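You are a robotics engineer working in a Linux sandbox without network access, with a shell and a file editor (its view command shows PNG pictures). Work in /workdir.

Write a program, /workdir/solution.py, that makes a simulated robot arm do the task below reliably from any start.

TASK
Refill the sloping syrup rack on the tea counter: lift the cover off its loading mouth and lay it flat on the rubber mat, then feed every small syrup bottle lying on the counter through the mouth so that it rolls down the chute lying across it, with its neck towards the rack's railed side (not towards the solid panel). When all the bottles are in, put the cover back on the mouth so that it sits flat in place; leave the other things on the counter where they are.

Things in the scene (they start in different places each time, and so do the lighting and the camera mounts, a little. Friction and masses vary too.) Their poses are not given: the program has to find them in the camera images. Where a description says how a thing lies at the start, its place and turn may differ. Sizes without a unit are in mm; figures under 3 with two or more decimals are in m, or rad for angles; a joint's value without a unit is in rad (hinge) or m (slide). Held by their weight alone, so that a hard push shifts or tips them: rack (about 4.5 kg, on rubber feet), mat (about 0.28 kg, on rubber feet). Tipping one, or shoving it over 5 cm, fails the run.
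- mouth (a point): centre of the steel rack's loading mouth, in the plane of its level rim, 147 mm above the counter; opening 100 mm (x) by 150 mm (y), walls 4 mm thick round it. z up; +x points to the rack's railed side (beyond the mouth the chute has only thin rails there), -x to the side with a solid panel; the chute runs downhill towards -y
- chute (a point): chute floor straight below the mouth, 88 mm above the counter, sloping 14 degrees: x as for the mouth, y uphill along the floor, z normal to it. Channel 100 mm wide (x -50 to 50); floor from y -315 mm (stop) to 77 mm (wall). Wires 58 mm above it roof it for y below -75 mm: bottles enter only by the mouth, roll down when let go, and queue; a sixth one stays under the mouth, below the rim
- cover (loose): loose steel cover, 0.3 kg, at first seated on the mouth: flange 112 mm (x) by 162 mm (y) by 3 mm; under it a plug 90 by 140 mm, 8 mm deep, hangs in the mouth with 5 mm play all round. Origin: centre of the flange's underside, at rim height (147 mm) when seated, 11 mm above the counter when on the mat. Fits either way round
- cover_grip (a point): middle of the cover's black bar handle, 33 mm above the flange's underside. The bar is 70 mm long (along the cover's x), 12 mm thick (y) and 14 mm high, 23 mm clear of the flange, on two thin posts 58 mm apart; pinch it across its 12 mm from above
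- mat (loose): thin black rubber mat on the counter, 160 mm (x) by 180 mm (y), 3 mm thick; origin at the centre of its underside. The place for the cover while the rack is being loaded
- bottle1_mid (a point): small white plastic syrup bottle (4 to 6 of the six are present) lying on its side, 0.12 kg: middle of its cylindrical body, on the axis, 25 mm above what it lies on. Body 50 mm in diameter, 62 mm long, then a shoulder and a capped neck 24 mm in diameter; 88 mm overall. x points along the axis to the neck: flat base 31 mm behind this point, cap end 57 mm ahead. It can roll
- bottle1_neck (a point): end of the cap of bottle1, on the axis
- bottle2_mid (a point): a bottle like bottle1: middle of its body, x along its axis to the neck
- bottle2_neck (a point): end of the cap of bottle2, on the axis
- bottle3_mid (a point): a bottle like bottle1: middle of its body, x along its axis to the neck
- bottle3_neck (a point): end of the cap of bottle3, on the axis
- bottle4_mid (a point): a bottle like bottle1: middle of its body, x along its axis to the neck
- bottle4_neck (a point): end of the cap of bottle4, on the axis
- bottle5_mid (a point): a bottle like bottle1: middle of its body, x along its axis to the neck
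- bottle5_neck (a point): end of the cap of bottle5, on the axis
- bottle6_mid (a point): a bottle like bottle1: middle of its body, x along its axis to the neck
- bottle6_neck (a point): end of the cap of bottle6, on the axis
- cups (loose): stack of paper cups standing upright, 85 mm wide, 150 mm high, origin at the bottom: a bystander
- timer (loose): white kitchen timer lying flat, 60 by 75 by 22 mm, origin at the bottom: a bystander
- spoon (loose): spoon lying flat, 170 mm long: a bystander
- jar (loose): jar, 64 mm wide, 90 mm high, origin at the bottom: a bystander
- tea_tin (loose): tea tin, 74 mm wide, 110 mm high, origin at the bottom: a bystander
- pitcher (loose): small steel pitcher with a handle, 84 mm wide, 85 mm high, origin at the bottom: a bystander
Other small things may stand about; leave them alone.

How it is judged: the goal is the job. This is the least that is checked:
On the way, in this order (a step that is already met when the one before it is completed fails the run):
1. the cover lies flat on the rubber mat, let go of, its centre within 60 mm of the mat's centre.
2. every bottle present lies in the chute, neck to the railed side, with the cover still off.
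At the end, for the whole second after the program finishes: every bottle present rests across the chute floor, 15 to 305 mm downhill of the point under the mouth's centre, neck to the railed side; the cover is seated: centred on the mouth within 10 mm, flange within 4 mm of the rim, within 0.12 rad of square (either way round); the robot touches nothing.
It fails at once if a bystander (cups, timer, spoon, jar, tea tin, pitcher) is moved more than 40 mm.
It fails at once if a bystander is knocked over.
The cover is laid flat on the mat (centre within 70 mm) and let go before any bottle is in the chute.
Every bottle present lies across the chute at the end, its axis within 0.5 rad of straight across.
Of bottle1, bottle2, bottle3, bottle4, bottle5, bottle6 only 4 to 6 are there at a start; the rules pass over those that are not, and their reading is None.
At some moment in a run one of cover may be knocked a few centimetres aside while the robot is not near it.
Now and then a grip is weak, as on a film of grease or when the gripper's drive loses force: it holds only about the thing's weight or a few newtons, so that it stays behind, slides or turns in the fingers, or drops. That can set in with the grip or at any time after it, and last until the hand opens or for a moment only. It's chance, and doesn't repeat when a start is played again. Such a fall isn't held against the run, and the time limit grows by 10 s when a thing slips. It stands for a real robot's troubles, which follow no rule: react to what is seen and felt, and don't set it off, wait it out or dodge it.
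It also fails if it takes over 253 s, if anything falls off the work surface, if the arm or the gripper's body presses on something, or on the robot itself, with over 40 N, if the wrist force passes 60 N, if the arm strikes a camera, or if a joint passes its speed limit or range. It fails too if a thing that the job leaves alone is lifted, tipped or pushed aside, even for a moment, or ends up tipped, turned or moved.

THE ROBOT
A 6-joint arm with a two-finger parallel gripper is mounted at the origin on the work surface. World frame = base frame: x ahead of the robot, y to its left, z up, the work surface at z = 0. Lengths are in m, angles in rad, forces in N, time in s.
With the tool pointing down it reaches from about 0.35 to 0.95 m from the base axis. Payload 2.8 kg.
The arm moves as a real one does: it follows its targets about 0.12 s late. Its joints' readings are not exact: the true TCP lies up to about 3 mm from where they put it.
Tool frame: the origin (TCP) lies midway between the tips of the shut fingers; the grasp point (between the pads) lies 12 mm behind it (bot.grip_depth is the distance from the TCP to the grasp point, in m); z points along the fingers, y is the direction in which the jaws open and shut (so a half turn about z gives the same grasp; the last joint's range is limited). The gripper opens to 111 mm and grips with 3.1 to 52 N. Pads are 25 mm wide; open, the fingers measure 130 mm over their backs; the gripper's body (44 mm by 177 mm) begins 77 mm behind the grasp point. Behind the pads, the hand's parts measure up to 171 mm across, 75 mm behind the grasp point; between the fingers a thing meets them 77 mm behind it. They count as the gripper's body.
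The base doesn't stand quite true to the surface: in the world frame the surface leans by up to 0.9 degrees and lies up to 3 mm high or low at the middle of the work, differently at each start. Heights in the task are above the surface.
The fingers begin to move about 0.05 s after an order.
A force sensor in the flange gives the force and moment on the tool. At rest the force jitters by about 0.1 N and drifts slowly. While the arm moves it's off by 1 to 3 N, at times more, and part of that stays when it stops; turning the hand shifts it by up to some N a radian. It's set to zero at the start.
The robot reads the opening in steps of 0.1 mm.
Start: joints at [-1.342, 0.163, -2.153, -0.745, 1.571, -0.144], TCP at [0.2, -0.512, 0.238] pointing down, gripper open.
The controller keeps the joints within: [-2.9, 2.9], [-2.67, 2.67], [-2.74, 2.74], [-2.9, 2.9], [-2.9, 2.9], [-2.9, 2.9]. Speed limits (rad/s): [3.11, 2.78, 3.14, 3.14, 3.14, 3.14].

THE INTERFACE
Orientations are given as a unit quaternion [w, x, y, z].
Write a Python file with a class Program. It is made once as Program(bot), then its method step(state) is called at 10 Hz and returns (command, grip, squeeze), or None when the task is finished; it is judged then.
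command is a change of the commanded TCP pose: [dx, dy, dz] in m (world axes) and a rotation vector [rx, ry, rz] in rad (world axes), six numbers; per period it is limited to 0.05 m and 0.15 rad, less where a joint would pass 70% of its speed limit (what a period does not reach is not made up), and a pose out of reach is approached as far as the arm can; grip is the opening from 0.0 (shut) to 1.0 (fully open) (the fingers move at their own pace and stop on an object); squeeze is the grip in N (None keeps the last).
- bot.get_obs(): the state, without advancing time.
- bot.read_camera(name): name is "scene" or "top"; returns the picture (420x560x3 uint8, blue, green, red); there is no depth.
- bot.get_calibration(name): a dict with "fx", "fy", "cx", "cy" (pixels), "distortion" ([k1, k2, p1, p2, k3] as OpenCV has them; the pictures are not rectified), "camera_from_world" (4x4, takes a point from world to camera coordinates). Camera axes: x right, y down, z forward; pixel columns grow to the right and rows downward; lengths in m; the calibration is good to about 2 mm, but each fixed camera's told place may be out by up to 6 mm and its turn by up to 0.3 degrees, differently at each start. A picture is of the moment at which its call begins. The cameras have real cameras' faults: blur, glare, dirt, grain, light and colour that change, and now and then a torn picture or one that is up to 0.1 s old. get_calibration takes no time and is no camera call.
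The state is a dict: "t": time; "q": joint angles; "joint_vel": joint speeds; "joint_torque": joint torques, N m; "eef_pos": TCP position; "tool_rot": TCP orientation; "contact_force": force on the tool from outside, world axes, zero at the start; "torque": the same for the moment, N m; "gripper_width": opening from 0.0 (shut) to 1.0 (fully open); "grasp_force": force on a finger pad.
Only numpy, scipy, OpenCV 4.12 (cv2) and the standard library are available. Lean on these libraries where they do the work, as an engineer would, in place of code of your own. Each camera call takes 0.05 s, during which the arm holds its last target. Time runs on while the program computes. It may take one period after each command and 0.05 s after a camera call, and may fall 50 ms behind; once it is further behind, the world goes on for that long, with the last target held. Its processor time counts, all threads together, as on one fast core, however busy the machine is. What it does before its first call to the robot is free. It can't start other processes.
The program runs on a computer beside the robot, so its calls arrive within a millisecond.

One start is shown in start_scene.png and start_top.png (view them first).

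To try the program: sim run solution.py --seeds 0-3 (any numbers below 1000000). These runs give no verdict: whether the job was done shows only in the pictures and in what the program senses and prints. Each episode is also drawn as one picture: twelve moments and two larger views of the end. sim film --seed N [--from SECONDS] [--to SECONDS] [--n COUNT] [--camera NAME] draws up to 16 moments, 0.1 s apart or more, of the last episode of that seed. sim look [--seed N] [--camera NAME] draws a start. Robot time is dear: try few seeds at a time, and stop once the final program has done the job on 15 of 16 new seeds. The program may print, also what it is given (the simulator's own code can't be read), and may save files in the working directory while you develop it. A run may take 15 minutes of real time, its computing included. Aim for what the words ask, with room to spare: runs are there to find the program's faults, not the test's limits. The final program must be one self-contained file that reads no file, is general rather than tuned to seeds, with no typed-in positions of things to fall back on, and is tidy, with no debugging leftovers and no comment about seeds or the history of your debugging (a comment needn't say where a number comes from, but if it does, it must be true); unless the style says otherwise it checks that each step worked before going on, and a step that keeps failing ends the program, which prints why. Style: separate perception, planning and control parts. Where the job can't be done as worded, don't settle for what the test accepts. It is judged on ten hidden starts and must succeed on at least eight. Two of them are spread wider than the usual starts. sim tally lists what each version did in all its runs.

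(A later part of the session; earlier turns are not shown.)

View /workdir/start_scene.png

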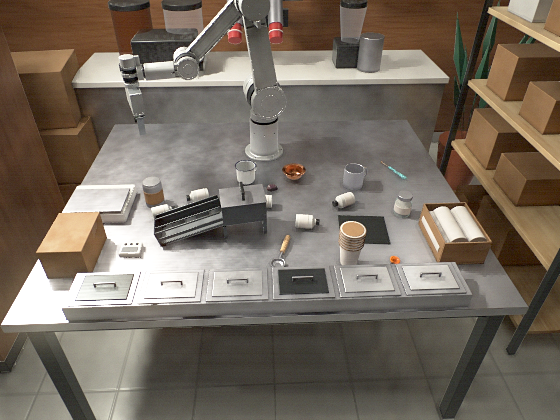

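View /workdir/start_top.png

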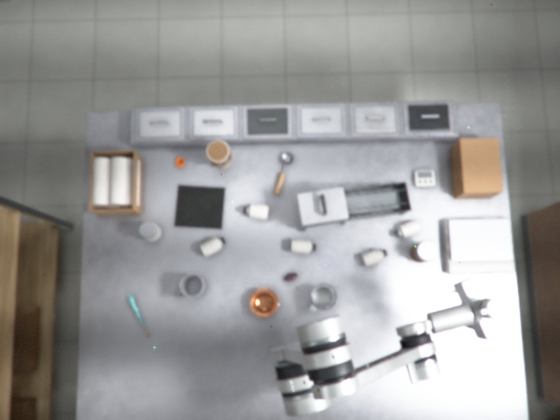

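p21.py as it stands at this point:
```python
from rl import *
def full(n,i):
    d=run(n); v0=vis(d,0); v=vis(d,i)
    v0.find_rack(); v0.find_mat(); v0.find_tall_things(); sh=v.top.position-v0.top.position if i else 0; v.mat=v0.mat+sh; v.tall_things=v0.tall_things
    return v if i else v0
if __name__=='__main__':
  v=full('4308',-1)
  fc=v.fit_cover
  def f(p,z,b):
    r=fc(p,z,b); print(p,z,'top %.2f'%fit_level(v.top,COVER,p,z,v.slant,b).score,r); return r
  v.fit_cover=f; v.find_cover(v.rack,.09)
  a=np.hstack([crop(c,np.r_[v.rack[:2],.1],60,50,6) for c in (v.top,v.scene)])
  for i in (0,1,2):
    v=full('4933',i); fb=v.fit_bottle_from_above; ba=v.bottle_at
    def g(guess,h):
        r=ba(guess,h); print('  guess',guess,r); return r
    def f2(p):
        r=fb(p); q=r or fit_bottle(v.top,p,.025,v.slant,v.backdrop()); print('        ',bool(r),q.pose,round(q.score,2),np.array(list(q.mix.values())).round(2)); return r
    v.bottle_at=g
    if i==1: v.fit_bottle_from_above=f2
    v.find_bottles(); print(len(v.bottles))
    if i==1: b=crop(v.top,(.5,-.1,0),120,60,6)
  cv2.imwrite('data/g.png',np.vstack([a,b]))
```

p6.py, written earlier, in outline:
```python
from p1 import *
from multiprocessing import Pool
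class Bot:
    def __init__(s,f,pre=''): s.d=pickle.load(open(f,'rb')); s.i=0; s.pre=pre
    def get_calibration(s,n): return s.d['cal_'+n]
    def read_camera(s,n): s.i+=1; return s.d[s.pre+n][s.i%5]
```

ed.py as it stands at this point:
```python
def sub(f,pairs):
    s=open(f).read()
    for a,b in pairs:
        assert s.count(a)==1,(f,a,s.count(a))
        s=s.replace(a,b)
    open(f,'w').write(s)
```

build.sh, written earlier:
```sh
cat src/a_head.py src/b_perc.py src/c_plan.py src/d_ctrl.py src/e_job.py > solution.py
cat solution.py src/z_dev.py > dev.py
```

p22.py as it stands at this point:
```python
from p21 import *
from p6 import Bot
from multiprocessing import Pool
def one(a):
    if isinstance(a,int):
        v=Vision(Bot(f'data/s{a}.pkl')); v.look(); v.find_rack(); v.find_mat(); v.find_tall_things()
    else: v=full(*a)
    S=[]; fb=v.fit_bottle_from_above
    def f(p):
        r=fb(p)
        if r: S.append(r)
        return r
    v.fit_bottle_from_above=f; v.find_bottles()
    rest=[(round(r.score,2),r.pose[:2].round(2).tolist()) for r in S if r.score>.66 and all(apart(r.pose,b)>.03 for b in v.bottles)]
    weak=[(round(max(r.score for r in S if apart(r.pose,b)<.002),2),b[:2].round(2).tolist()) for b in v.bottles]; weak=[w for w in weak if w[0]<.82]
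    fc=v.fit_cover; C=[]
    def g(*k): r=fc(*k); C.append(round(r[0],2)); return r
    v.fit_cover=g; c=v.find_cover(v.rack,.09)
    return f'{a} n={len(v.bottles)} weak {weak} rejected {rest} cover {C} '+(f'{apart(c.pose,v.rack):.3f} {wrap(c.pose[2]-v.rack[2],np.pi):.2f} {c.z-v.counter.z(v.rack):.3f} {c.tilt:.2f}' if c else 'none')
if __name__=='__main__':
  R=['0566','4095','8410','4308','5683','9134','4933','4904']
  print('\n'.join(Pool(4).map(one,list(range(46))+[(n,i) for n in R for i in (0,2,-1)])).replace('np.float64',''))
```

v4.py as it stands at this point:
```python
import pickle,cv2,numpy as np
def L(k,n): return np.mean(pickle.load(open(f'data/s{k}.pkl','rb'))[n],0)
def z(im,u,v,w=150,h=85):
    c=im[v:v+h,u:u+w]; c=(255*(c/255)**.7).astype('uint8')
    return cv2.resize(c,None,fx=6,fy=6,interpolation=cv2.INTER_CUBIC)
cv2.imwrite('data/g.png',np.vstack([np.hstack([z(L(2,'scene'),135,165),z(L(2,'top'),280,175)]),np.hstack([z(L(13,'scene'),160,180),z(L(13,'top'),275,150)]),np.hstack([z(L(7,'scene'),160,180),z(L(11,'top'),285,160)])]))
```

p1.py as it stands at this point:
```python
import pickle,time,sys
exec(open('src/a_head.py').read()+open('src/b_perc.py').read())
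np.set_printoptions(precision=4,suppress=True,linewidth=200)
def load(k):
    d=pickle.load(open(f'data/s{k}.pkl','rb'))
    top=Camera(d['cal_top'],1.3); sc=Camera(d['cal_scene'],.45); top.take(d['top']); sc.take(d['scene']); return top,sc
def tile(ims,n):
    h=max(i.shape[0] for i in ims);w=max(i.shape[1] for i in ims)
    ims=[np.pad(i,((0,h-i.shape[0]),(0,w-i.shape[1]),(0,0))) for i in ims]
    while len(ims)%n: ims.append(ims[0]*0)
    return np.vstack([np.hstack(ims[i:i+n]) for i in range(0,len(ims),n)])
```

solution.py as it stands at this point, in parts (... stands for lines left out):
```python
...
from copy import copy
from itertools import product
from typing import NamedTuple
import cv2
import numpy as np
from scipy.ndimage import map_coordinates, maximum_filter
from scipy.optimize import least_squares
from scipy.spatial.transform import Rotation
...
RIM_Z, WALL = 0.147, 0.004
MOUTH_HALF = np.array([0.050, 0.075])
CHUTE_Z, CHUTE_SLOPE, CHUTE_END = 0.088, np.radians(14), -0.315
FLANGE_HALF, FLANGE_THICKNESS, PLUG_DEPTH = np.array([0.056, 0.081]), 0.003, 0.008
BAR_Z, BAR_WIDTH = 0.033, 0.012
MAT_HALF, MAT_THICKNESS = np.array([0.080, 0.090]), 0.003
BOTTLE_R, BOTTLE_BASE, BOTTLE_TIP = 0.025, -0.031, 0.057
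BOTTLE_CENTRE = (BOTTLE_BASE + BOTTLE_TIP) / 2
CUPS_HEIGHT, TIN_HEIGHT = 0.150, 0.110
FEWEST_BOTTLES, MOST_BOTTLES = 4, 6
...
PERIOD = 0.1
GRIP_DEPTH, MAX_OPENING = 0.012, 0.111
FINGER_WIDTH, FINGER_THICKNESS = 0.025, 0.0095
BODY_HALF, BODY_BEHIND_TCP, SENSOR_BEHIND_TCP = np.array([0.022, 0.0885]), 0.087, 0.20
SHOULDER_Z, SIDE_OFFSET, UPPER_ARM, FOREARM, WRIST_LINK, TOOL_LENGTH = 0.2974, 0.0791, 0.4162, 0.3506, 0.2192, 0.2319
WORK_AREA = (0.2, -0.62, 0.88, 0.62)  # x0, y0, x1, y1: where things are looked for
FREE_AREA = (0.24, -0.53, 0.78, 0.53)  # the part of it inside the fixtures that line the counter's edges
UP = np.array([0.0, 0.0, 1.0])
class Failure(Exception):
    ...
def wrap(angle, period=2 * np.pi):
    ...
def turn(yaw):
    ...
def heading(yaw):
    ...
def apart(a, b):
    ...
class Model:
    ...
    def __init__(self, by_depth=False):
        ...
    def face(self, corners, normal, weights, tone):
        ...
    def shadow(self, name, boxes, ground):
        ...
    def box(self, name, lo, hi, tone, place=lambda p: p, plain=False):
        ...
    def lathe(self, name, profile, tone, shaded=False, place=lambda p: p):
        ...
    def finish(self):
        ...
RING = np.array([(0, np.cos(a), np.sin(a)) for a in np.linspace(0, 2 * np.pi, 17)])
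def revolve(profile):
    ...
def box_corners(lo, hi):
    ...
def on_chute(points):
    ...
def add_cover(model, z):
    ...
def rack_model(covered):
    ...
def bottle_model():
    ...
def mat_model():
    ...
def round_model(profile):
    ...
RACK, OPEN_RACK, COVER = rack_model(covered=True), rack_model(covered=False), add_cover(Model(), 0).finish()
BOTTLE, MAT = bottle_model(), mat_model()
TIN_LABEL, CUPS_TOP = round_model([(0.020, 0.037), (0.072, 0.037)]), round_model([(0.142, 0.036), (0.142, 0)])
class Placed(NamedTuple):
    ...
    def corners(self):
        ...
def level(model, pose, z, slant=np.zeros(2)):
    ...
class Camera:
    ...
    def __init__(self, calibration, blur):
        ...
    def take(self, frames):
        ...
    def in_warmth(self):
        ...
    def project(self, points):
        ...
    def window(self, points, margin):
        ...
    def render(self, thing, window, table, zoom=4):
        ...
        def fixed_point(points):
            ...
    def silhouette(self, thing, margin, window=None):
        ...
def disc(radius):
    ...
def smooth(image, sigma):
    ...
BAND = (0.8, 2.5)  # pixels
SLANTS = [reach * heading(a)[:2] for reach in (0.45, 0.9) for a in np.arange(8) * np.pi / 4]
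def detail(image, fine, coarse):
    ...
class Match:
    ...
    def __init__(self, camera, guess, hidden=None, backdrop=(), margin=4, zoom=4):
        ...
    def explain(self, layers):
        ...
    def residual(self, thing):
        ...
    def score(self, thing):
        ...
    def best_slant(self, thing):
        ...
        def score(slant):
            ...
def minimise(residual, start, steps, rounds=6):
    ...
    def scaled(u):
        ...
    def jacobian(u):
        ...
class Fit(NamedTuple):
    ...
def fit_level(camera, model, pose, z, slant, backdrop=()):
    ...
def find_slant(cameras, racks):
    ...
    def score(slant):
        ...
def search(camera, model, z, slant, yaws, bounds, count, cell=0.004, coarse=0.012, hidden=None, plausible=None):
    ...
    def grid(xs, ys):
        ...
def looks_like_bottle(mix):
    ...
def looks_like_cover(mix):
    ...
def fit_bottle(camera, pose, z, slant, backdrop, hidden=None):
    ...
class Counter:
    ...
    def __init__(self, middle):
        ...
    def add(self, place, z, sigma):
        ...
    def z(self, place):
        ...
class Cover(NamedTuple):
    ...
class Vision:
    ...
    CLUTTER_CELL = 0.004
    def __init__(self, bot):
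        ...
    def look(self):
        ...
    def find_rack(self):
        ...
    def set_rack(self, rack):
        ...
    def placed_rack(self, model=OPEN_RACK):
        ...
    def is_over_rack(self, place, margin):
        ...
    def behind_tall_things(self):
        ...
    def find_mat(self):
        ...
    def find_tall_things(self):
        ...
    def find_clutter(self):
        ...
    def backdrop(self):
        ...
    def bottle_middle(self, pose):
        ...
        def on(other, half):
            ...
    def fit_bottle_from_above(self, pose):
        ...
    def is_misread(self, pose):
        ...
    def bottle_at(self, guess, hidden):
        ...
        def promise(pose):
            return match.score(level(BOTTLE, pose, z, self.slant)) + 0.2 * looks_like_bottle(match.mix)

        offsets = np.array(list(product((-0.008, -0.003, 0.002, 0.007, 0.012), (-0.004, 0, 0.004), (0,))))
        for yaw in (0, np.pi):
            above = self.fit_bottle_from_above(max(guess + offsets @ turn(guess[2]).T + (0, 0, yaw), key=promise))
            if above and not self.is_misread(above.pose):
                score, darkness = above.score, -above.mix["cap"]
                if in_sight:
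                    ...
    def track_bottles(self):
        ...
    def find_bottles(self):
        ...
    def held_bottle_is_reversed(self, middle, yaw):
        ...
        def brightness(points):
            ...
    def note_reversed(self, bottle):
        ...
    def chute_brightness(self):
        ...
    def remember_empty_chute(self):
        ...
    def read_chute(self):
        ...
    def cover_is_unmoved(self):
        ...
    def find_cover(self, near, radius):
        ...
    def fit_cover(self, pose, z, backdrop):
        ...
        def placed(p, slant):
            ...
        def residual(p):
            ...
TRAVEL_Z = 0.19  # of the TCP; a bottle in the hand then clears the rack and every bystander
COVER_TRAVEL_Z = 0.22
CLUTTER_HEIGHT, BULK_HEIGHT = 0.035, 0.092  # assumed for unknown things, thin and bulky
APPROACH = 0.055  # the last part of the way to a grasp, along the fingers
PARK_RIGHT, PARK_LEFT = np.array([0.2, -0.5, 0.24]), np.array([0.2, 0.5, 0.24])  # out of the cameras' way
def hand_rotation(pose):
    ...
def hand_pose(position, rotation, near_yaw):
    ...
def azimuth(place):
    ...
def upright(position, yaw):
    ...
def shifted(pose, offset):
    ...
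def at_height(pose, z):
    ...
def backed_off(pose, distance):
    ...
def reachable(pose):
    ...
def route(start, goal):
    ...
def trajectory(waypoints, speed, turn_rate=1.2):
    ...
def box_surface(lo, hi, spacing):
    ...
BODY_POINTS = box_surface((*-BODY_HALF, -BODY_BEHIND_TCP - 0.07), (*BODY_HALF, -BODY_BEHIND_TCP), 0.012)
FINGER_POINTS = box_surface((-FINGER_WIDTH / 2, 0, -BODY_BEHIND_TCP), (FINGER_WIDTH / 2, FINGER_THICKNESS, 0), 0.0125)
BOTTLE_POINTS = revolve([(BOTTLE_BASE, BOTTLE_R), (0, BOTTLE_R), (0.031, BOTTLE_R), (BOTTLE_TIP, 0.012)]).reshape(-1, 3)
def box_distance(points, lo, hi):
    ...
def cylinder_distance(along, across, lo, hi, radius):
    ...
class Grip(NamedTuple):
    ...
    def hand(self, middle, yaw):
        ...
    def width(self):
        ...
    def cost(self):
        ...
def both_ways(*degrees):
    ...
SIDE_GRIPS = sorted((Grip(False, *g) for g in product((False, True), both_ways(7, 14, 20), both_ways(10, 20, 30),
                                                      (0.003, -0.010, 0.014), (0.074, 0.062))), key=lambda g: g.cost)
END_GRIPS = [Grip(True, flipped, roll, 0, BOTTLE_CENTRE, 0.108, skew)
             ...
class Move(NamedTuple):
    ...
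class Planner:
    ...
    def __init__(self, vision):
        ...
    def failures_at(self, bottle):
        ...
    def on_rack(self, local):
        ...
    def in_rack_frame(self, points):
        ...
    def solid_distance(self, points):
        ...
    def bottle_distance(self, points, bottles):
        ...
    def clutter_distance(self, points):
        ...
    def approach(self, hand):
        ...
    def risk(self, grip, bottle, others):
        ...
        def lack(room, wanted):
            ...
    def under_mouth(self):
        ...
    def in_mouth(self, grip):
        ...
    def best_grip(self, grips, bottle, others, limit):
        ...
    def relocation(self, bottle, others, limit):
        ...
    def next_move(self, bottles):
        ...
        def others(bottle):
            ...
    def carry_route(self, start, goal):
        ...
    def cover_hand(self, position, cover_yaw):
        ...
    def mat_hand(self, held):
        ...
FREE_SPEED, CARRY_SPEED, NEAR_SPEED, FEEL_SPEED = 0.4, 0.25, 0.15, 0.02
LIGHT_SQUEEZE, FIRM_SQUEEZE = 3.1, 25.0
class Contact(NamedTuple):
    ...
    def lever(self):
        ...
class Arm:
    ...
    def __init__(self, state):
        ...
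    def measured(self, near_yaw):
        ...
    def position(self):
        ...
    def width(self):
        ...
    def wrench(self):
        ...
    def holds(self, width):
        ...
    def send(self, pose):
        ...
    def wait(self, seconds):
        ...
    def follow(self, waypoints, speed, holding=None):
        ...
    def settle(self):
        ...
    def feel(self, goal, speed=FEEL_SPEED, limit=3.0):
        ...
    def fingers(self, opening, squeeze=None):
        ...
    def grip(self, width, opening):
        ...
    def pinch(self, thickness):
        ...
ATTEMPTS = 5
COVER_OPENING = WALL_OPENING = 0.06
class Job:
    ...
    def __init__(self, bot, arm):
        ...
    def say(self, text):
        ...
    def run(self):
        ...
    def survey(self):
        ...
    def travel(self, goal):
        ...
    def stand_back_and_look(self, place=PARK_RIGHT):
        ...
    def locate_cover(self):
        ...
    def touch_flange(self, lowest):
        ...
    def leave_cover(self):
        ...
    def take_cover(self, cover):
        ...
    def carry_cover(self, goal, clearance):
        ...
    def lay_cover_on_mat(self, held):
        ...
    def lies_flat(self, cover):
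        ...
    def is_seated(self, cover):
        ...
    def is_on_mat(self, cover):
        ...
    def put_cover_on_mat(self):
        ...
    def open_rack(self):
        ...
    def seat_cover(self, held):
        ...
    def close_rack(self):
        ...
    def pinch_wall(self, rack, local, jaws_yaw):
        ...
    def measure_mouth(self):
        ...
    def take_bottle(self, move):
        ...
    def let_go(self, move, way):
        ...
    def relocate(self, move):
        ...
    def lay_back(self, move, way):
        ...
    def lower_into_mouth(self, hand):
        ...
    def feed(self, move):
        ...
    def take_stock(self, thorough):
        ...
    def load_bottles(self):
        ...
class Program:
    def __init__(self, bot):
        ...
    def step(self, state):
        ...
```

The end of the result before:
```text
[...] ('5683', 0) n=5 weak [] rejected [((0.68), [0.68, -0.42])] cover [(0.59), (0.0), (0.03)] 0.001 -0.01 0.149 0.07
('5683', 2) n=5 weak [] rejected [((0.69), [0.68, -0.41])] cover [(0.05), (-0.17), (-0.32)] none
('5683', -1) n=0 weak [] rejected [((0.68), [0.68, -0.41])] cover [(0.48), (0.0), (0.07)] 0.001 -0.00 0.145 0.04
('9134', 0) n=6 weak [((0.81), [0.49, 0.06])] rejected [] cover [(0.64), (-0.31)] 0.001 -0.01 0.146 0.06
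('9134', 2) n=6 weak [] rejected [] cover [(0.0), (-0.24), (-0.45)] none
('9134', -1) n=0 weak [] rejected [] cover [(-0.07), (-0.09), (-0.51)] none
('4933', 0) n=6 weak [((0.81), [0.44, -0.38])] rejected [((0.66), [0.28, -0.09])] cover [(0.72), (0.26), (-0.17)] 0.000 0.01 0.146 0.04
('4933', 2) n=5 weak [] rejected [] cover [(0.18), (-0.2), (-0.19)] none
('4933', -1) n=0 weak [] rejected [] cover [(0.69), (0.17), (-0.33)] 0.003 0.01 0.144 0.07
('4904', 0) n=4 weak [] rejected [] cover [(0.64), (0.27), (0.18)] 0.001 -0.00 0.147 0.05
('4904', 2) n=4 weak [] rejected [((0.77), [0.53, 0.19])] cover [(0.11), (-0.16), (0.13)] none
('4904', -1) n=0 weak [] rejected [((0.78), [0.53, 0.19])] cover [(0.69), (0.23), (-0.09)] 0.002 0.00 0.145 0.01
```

```bash
cd /workdir && export OMP_NUM_THREADS=1 && cat > p23.py <<'E'
from p21 import *
from p6 import Bot
from multiprocessing import Pool
def one(a):
    if isinstance(a,int):
        v=Vision(Bot(f'data/s{a}.pkl')); v.look(); v.find_rack(); v.find_mat(); v.find_tall_things()
    else: v=full(*a)
    S=[]; fb=v.fit_bottle_from_above
    def f(p):
        r=fb(p)
        if r: S.append(r)
        return r
    v.fit_bottle_from_above=f; v.find_bottles(); o=[]
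    col=v.top.colour; ch=(col-v.top.grey[...,None])/(v.top.grey[...,None]+20)
    l,t,r_,b=v.top.window(box_corners((*FREE_AREA[:2],0),(*FREE_AREA[2:],0)),0); base=np.median(ch[t:b,l:r_],axis=(0,1))
    for r in S:
        true=any(apart(r.pose,b)<.002 and abs(wrap(r.pose[2]-b[2]))<.1 for b in v.bottles)
        if not true and any(apart(r.pose,b)<.03 for b in v.bottles): continue
        m=v.top.silhouette(level(BOTTLE,r.pose,.025),0); c=ch[m].mean(0)-base
        k=crop(v.top,np.r_[r.pose[:2],.025],22,22,3); cv2.putText(k,'%.2f'%r.score,(2,12),0,.45,(0,255,255))
        o.append((np.r_[true,r.score,r.pose[:2],np.linalg.norm(c),list(r.mix.values())],k))
    return o
if __name__=='__main__':
  R=['0566','4095','8410','4308','5683','9134','4933','4904']
  A=sum(Pool(4).map(one,list(range(46))+[(n,i) for n in R for i in (0,2,-1)]),[]); pickle.dump(A,open('data/A.pkl','wb'))
  X=np.array([a for a,_ in A]); T=X[X[:,0]>0]; F=X[X[:,0]==0]; np.set_printoptions(precision=2)
  print(np.percentile(T,[0,1,50,99,100],axis=0)); print(F[np.argsort(-F[:,1])][:40])
  o=[i for i in np.argsort(-X[:,1]) if X[i,0]==0][:30]+[i for i in np.argsort(X[:,1]) if X[i,0]][:20]
  cv2.imwrite('data/g.png',tile([A[i][1] for i in o],10))
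E
python p23.py
```

View /workdir/data/g.png

```text
[[ 1.    0.76  0.31 -0.48  0.   -0.53 -0.81 -0.57 -0.54  0.08 -0.16 -0.73]
 [ 1.    0.81  0.33 -0.46  0.   -0.44 -0.5  -0.52 -0.44  0.2  -0.09 -0.67]
 [ 1.    0.93  0.46 -0.13  0.03 -0.23 -0.15 -0.1   0.01  0.58  0.   -0.49]
 [ 1.    0.97  0.58  0.34  0.06 -0.09  0.17  0.42  0.55  0.91  0.13 -0.21]
 [ 1.    0.98  0.6   0.35  0.06 -0.06  0.35  0.49  0.61  1.54  0.28 -0.17]]
[[ 0.    0.78  0.53  0.19  0.07 -0.09  0.18 -0.21 -0.01 -0.41 -0.04 -0.34]
 [ 0.    0.77  0.53  0.19  0.07 -0.12  0.19 -0.22 -0.02 -0.42 -0.04 -0.35]
 [ 0.    0.74  0.3   0.04  0.03 -0.07 -0.09 -0.47 -0.14 -0.08 -0.16 -0.35]
 [ 0.    0.73  0.3   0.05  0.03 -0.27  0.03 -0.5  -0.11 -0.16 -0.23 -0.34]
 [ 0.    0.72  0.3   0.05  0.03 -0.06 -0.11 -0.41 -0.13 -0.05 -0.17 -0.43]
 [ 0.    0.72  0.32  0.06  0.03 -0.09  0.17 -0.39 -0.   -0.33 -0.19 -0.58]
 [ 0.    0.71  0.29  0.04  0.02 -0.12 -0.05 -0.62 -0.18 -0.2  -0.2  -0.57]
 [ 0.    0.71  0.29  0.03  0.02 -0.12 -0.07 -0.68 -0.18 -0.18 -0.18 -0.47]
 [ 0.    0.7   0.33  0.05  0.03 -0.08  0.22 -0.44  0.02 -0.39 -0.15 -0.5 ]
 [ 0.    0.7   0.29  0.03  0.02 -0.13 -0.11 -0.65 -0.18 -0.14 -0.17 -0.43]
 [ 0.    0.69  0.32  0.06  0.02 -0.07  0.15 -0.65  0.1  -0.38 -0.17 -0.69]
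 [ 0.    0.69  0.72  0.39  0.02 -0.25 -0.16 -0.2   0.01  0.13 -0.02 -0.73]
 [ 0.    0.69  0.49 -0.52  0.01 -0.28  0.66 -0.58  0.42 -0.77 -0.08 -0.38]
 [ 0.    0.69  0.68 -0.41  0.03 -0.37 -0.89  0.93  0.32  1.03 -0.09 -0.21]
 [ 0.    0.68  0.68 -0.41  0.03 -0.36 -0.88  0.91  0.31  1.01 -0.08 -0.2 ]
 [ 0.    0.68  0.32  0.06  0.03 -0.05  0.16 -0.45 -0.01 -0.32 -0.19 -0.53]
 [ 0.    0.68  0.28 -0.07  0.01 -0.29 -0.29  0.12 -0.4   0.41  0.47 -0.19]
 [ 0.    0.68  0.33  0.06  0.02 -0.07  0.   -0.61  0.13 -0.2  -0.09 -0.71]
 [ 0.    0.68  0.3   0.04  0.02 -0.1  -0.15 -0.54 -0.14 -0.01 -0.23 -0.33]
 [ 0.    0.68  0.68 -0.42  0.03 -0.37 -0.88  0.92  0.31  1.   -0.09 -0.21]
 [ 0.    0.67  0.68  0.26  0.12 -0.14 -0.4   0.15 -0.25  0.37 -0.01 -0.2 ]
 [ 0.    0.67  0.52  0.15  0.01 -0.11 -0.09  0.01  0.03  0.09 -0.03 -0.61]
 [ 0.    0.66  0.37  0.36  0.01 -0.46 -0.77  0.25  0.22  0.88  0.29 -0.44]
 [ 0.    0.66  0.64 -0.42  0.02 -0.4  -0.72  0.94  0.32  0.83 -0.05 -0.22]
 [ 0.    0.66  0.28 -0.09  0.01 -0.2  -0.01 -0.12  0.13  0.09 -0.52 -0.16]
 [ 0.    0.66  0.33  0.06  0.02 -0.07  0.02 -0.63  0.13 -0.23 -0.15 -0.61]
 [ 0.    0.66  0.66  0.27  0.12 -0.15 -0.31 -0.04  0.27  0.22 -0.03 -0.15]
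 [ 0.    0.66  0.64 -0.46  0.01 -0.39 -0.75  0.85  0.39  0.92 -0.09 -0.15]
 [ 0.    0.65  0.6   0.14  0.07 -0.08  0.22 -0.23 -0.04 -0.46 -0.04 -0.34]
 [ 0.    0.65  0.34 -0.45  0.06 -0.25 -0.44 -0.15  0.24  0.46  0.04 -0.24]
 [ 0.    0.65  0.28 -0.08  0.01 -0.32 -0.75  0.25 -0.01  0.97  0.28 -0.32]
 [ 0.    0.65  0.37  0.02  0.02 -0.18 -0.01 -0.6   0.04 -0.04  0.02 -0.18]
 [ 0.    0.65  0.68 -0.42  0.03 -0.22 -0.05 -0.88 -0.54  0.23  0.14 -0.13]
 [ 0.    0.65  0.53 -0.41  0.01 -0.19 -0.07  0.03  0.01  0.08  0.05 -0.51]
 [ 0.    0.64  0.27 -0.1   0.02 -0.24 -0.3   0.2  -0.14  0.45  0.43 -0.1 ]
 [ 0.    0.64  0.42  0.29  0.01 -0.25 -0.33  0.01 -0.08 -0.04 -0.74 -0.72]
 [ 0.    0.64  0.28 -0.11  0.02 -0.22 -0.16  0.04  0.04  0.19 -0.49 -0.2 ]
 [ 0.    0.64  0.46 -0.51  0.02 -0.44 -0.42 -0.02 -0.35  0.06 -0.06 -0.52]
 [ 0.    0.63  0.74  0.4   0.04 -0.18 -0.11 -0.12  0.01  0.06  0.01 -0.47]
 [ 0.    0.63  0.31 -0.    0.02 -0.09 -0.05 -0.41  0.19 -0.13 -0.09 -0.53]]
```

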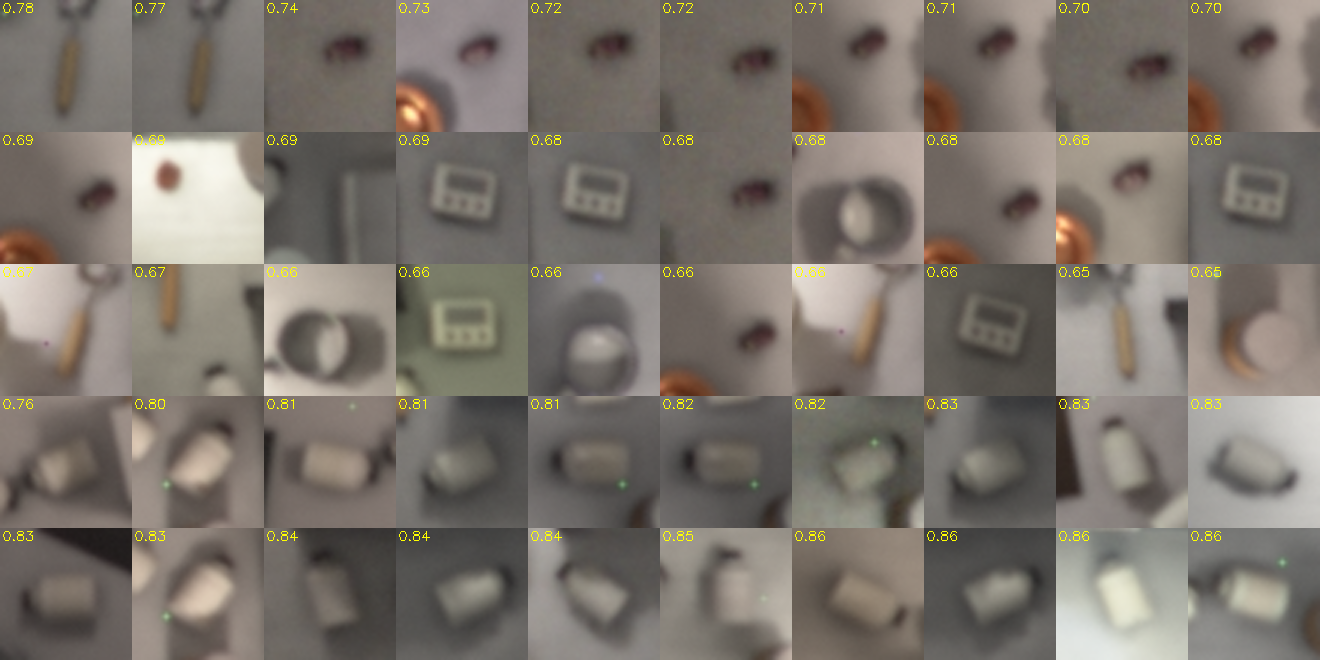

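```bash
cd /workdir && export OMP_NUM_THREADS=1 && python - <<'E'
from ed import sub
sub('src/b_perc.py',[
("""                score, darkness = above.score, -above.mix["cap"]
""","""                looks_flat = above.mix["body", 2] < 0.03
                score, darkness = above.score - 0.08 * looks_flat, -above.mix["cap"]
"""),
])
E
sh build.sh; awk 'length>120{print FILENAME": "FNR}' solution.py; unset OMP_NUM_THREADS; time sim run solution.py --seeds 300-303
```

```text
seed 300: ran (189.16 s, 15.06 s of it while the program computed)
  peaks (forces smoothed over 0.04 s; joint_speed as a share of its limit): {'wrist_N': 33.88, 'joint_speed': 0.65}
  printed:
      5.8 s  found the rack, the mat and 5 bottles
     37.0 s  the mouth is 2 mm from where it was seen
     39.9 s  the cover lies on the mat
     60.9 s  1 in the chute, 4 on the counter
     76.8 s  2 in the chute, 3 on the counter
     93.9 s  3 in the chute, 2 on the counter
    111.1 s  4 in the chute, 1 on the counter
    123.0 s  the bottle landed on something, 44 mm above the chute floor
    125.0 s  the bottle landed on something, 46 mm above the chute floor
    126.6 s  the bottle landed on something, 56 mm above the chute floor
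    128.8 s  the bottle landed on something, 42 mm above the chute floor
    131.1 s  the bottle landed on something, 40 mm above the chute floor
    131.1 s  laying the bottle back
    141.6 s  4 in the chute, 1 on the counter
    164.4 s  5 in the chute, 0 on the counter
    186.9 s  done: 5 bottles are in the rack and the cover is seated
seed 301: ran (157.86 s, 14.46 s of it while the program computed)
  peaks (forces smoothed over 0.04 s; joint_speed as a share of its limit): {'wrist_N': 26.98, 'joint_speed': 0.56}
  printed:
      4.4 s  found the rack, the mat and 4 bottles
     35.4 s  the mouth is 1 mm from where it was seen
     38.5 s  the cover lies on the mat
     59.1 s  1 in the chute, 4 on the counter
     77.4 s  2 in the chute, 3 on the counter
     94.5 s  3 in the chute, 2 on the counter
    111.0 s  4 in the chute, 1 on the counter
    132.9 s  5 in the chute, 0 on the counter
    154.9 s  done: 5 bottles are in the rack and the cover is seated
seed 302: ran (167.6 s, 11.05 s of it while the program computed)
  peaks (forces smoothed over 0.04 s; joint_speed as a share of its limit): {'wrist_N': 33.02, 'joint_speed': 0.59}
  printed:
      4.0 s  found the rack, the mat and 6 bottles
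     33.8 s  the mouth is 6 mm from where it was seen
     36.5 s  the cover lies on the mat
     56.5 s  1 in the chute, 5 on the counter
     73.5 s  2 in the chute, 4 on the counter
     90.5 s  3 in the chute, 3 on the counter
    106.1 s  4 in the chute, 2 on the counter
    124.4 s  5 in the chute, 1 on the counter
    141.9 s  6 in the chute, 0 on the counter
    165.1 s  done: 6 bottles are in the rack and the cover is seated
seed 303: ran (188.13 s, 14.13 s of it while the program computed)
  peaks (forces smoothed over 0.04 s; joint_speed as a share of its limit): {'wrist_N': 34.13, 'joint_speed': 0.6}
  printed:
      3.8 s  found the rack, the mat and 6 bottles
     34.8 s  the mouth is 5 mm from where it was seen
     37.7 s  the cover lies on the mat
     57.5 s  1 in the chute, 5 on the counter
     57.5 s  the cover has been knocked aside
     78.6 s  the cover lies on the mat
     78.6 s  1 in the chute, 5 on the counter
     95.4 s  2 in the chute, 4 on the counter
    111.6 s  3 in the chute, 3 on the counter
    128.0 s  4 in the chute, 2 on the counter
    144.9 s  5 in the chute, 1 on the counter
    161.2 s  6 in the chute, 0 on the counter
    185.8 s  done: 6 bottles are in the rack and the cover is seated
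seed 300 drawn, picture: /workdir/pics/film_65_300.png
seed 301 drawn, picture: /workdir/pics/film_65_301.png
seed 302 drawn, picture: /workdir/pics/film_65_302.png
seed 303 drawn, picture: /workdir/pics/film_65_303.png
4 run

real	6m24.632s
user	0m0.037s
sys	0m0.008s
```

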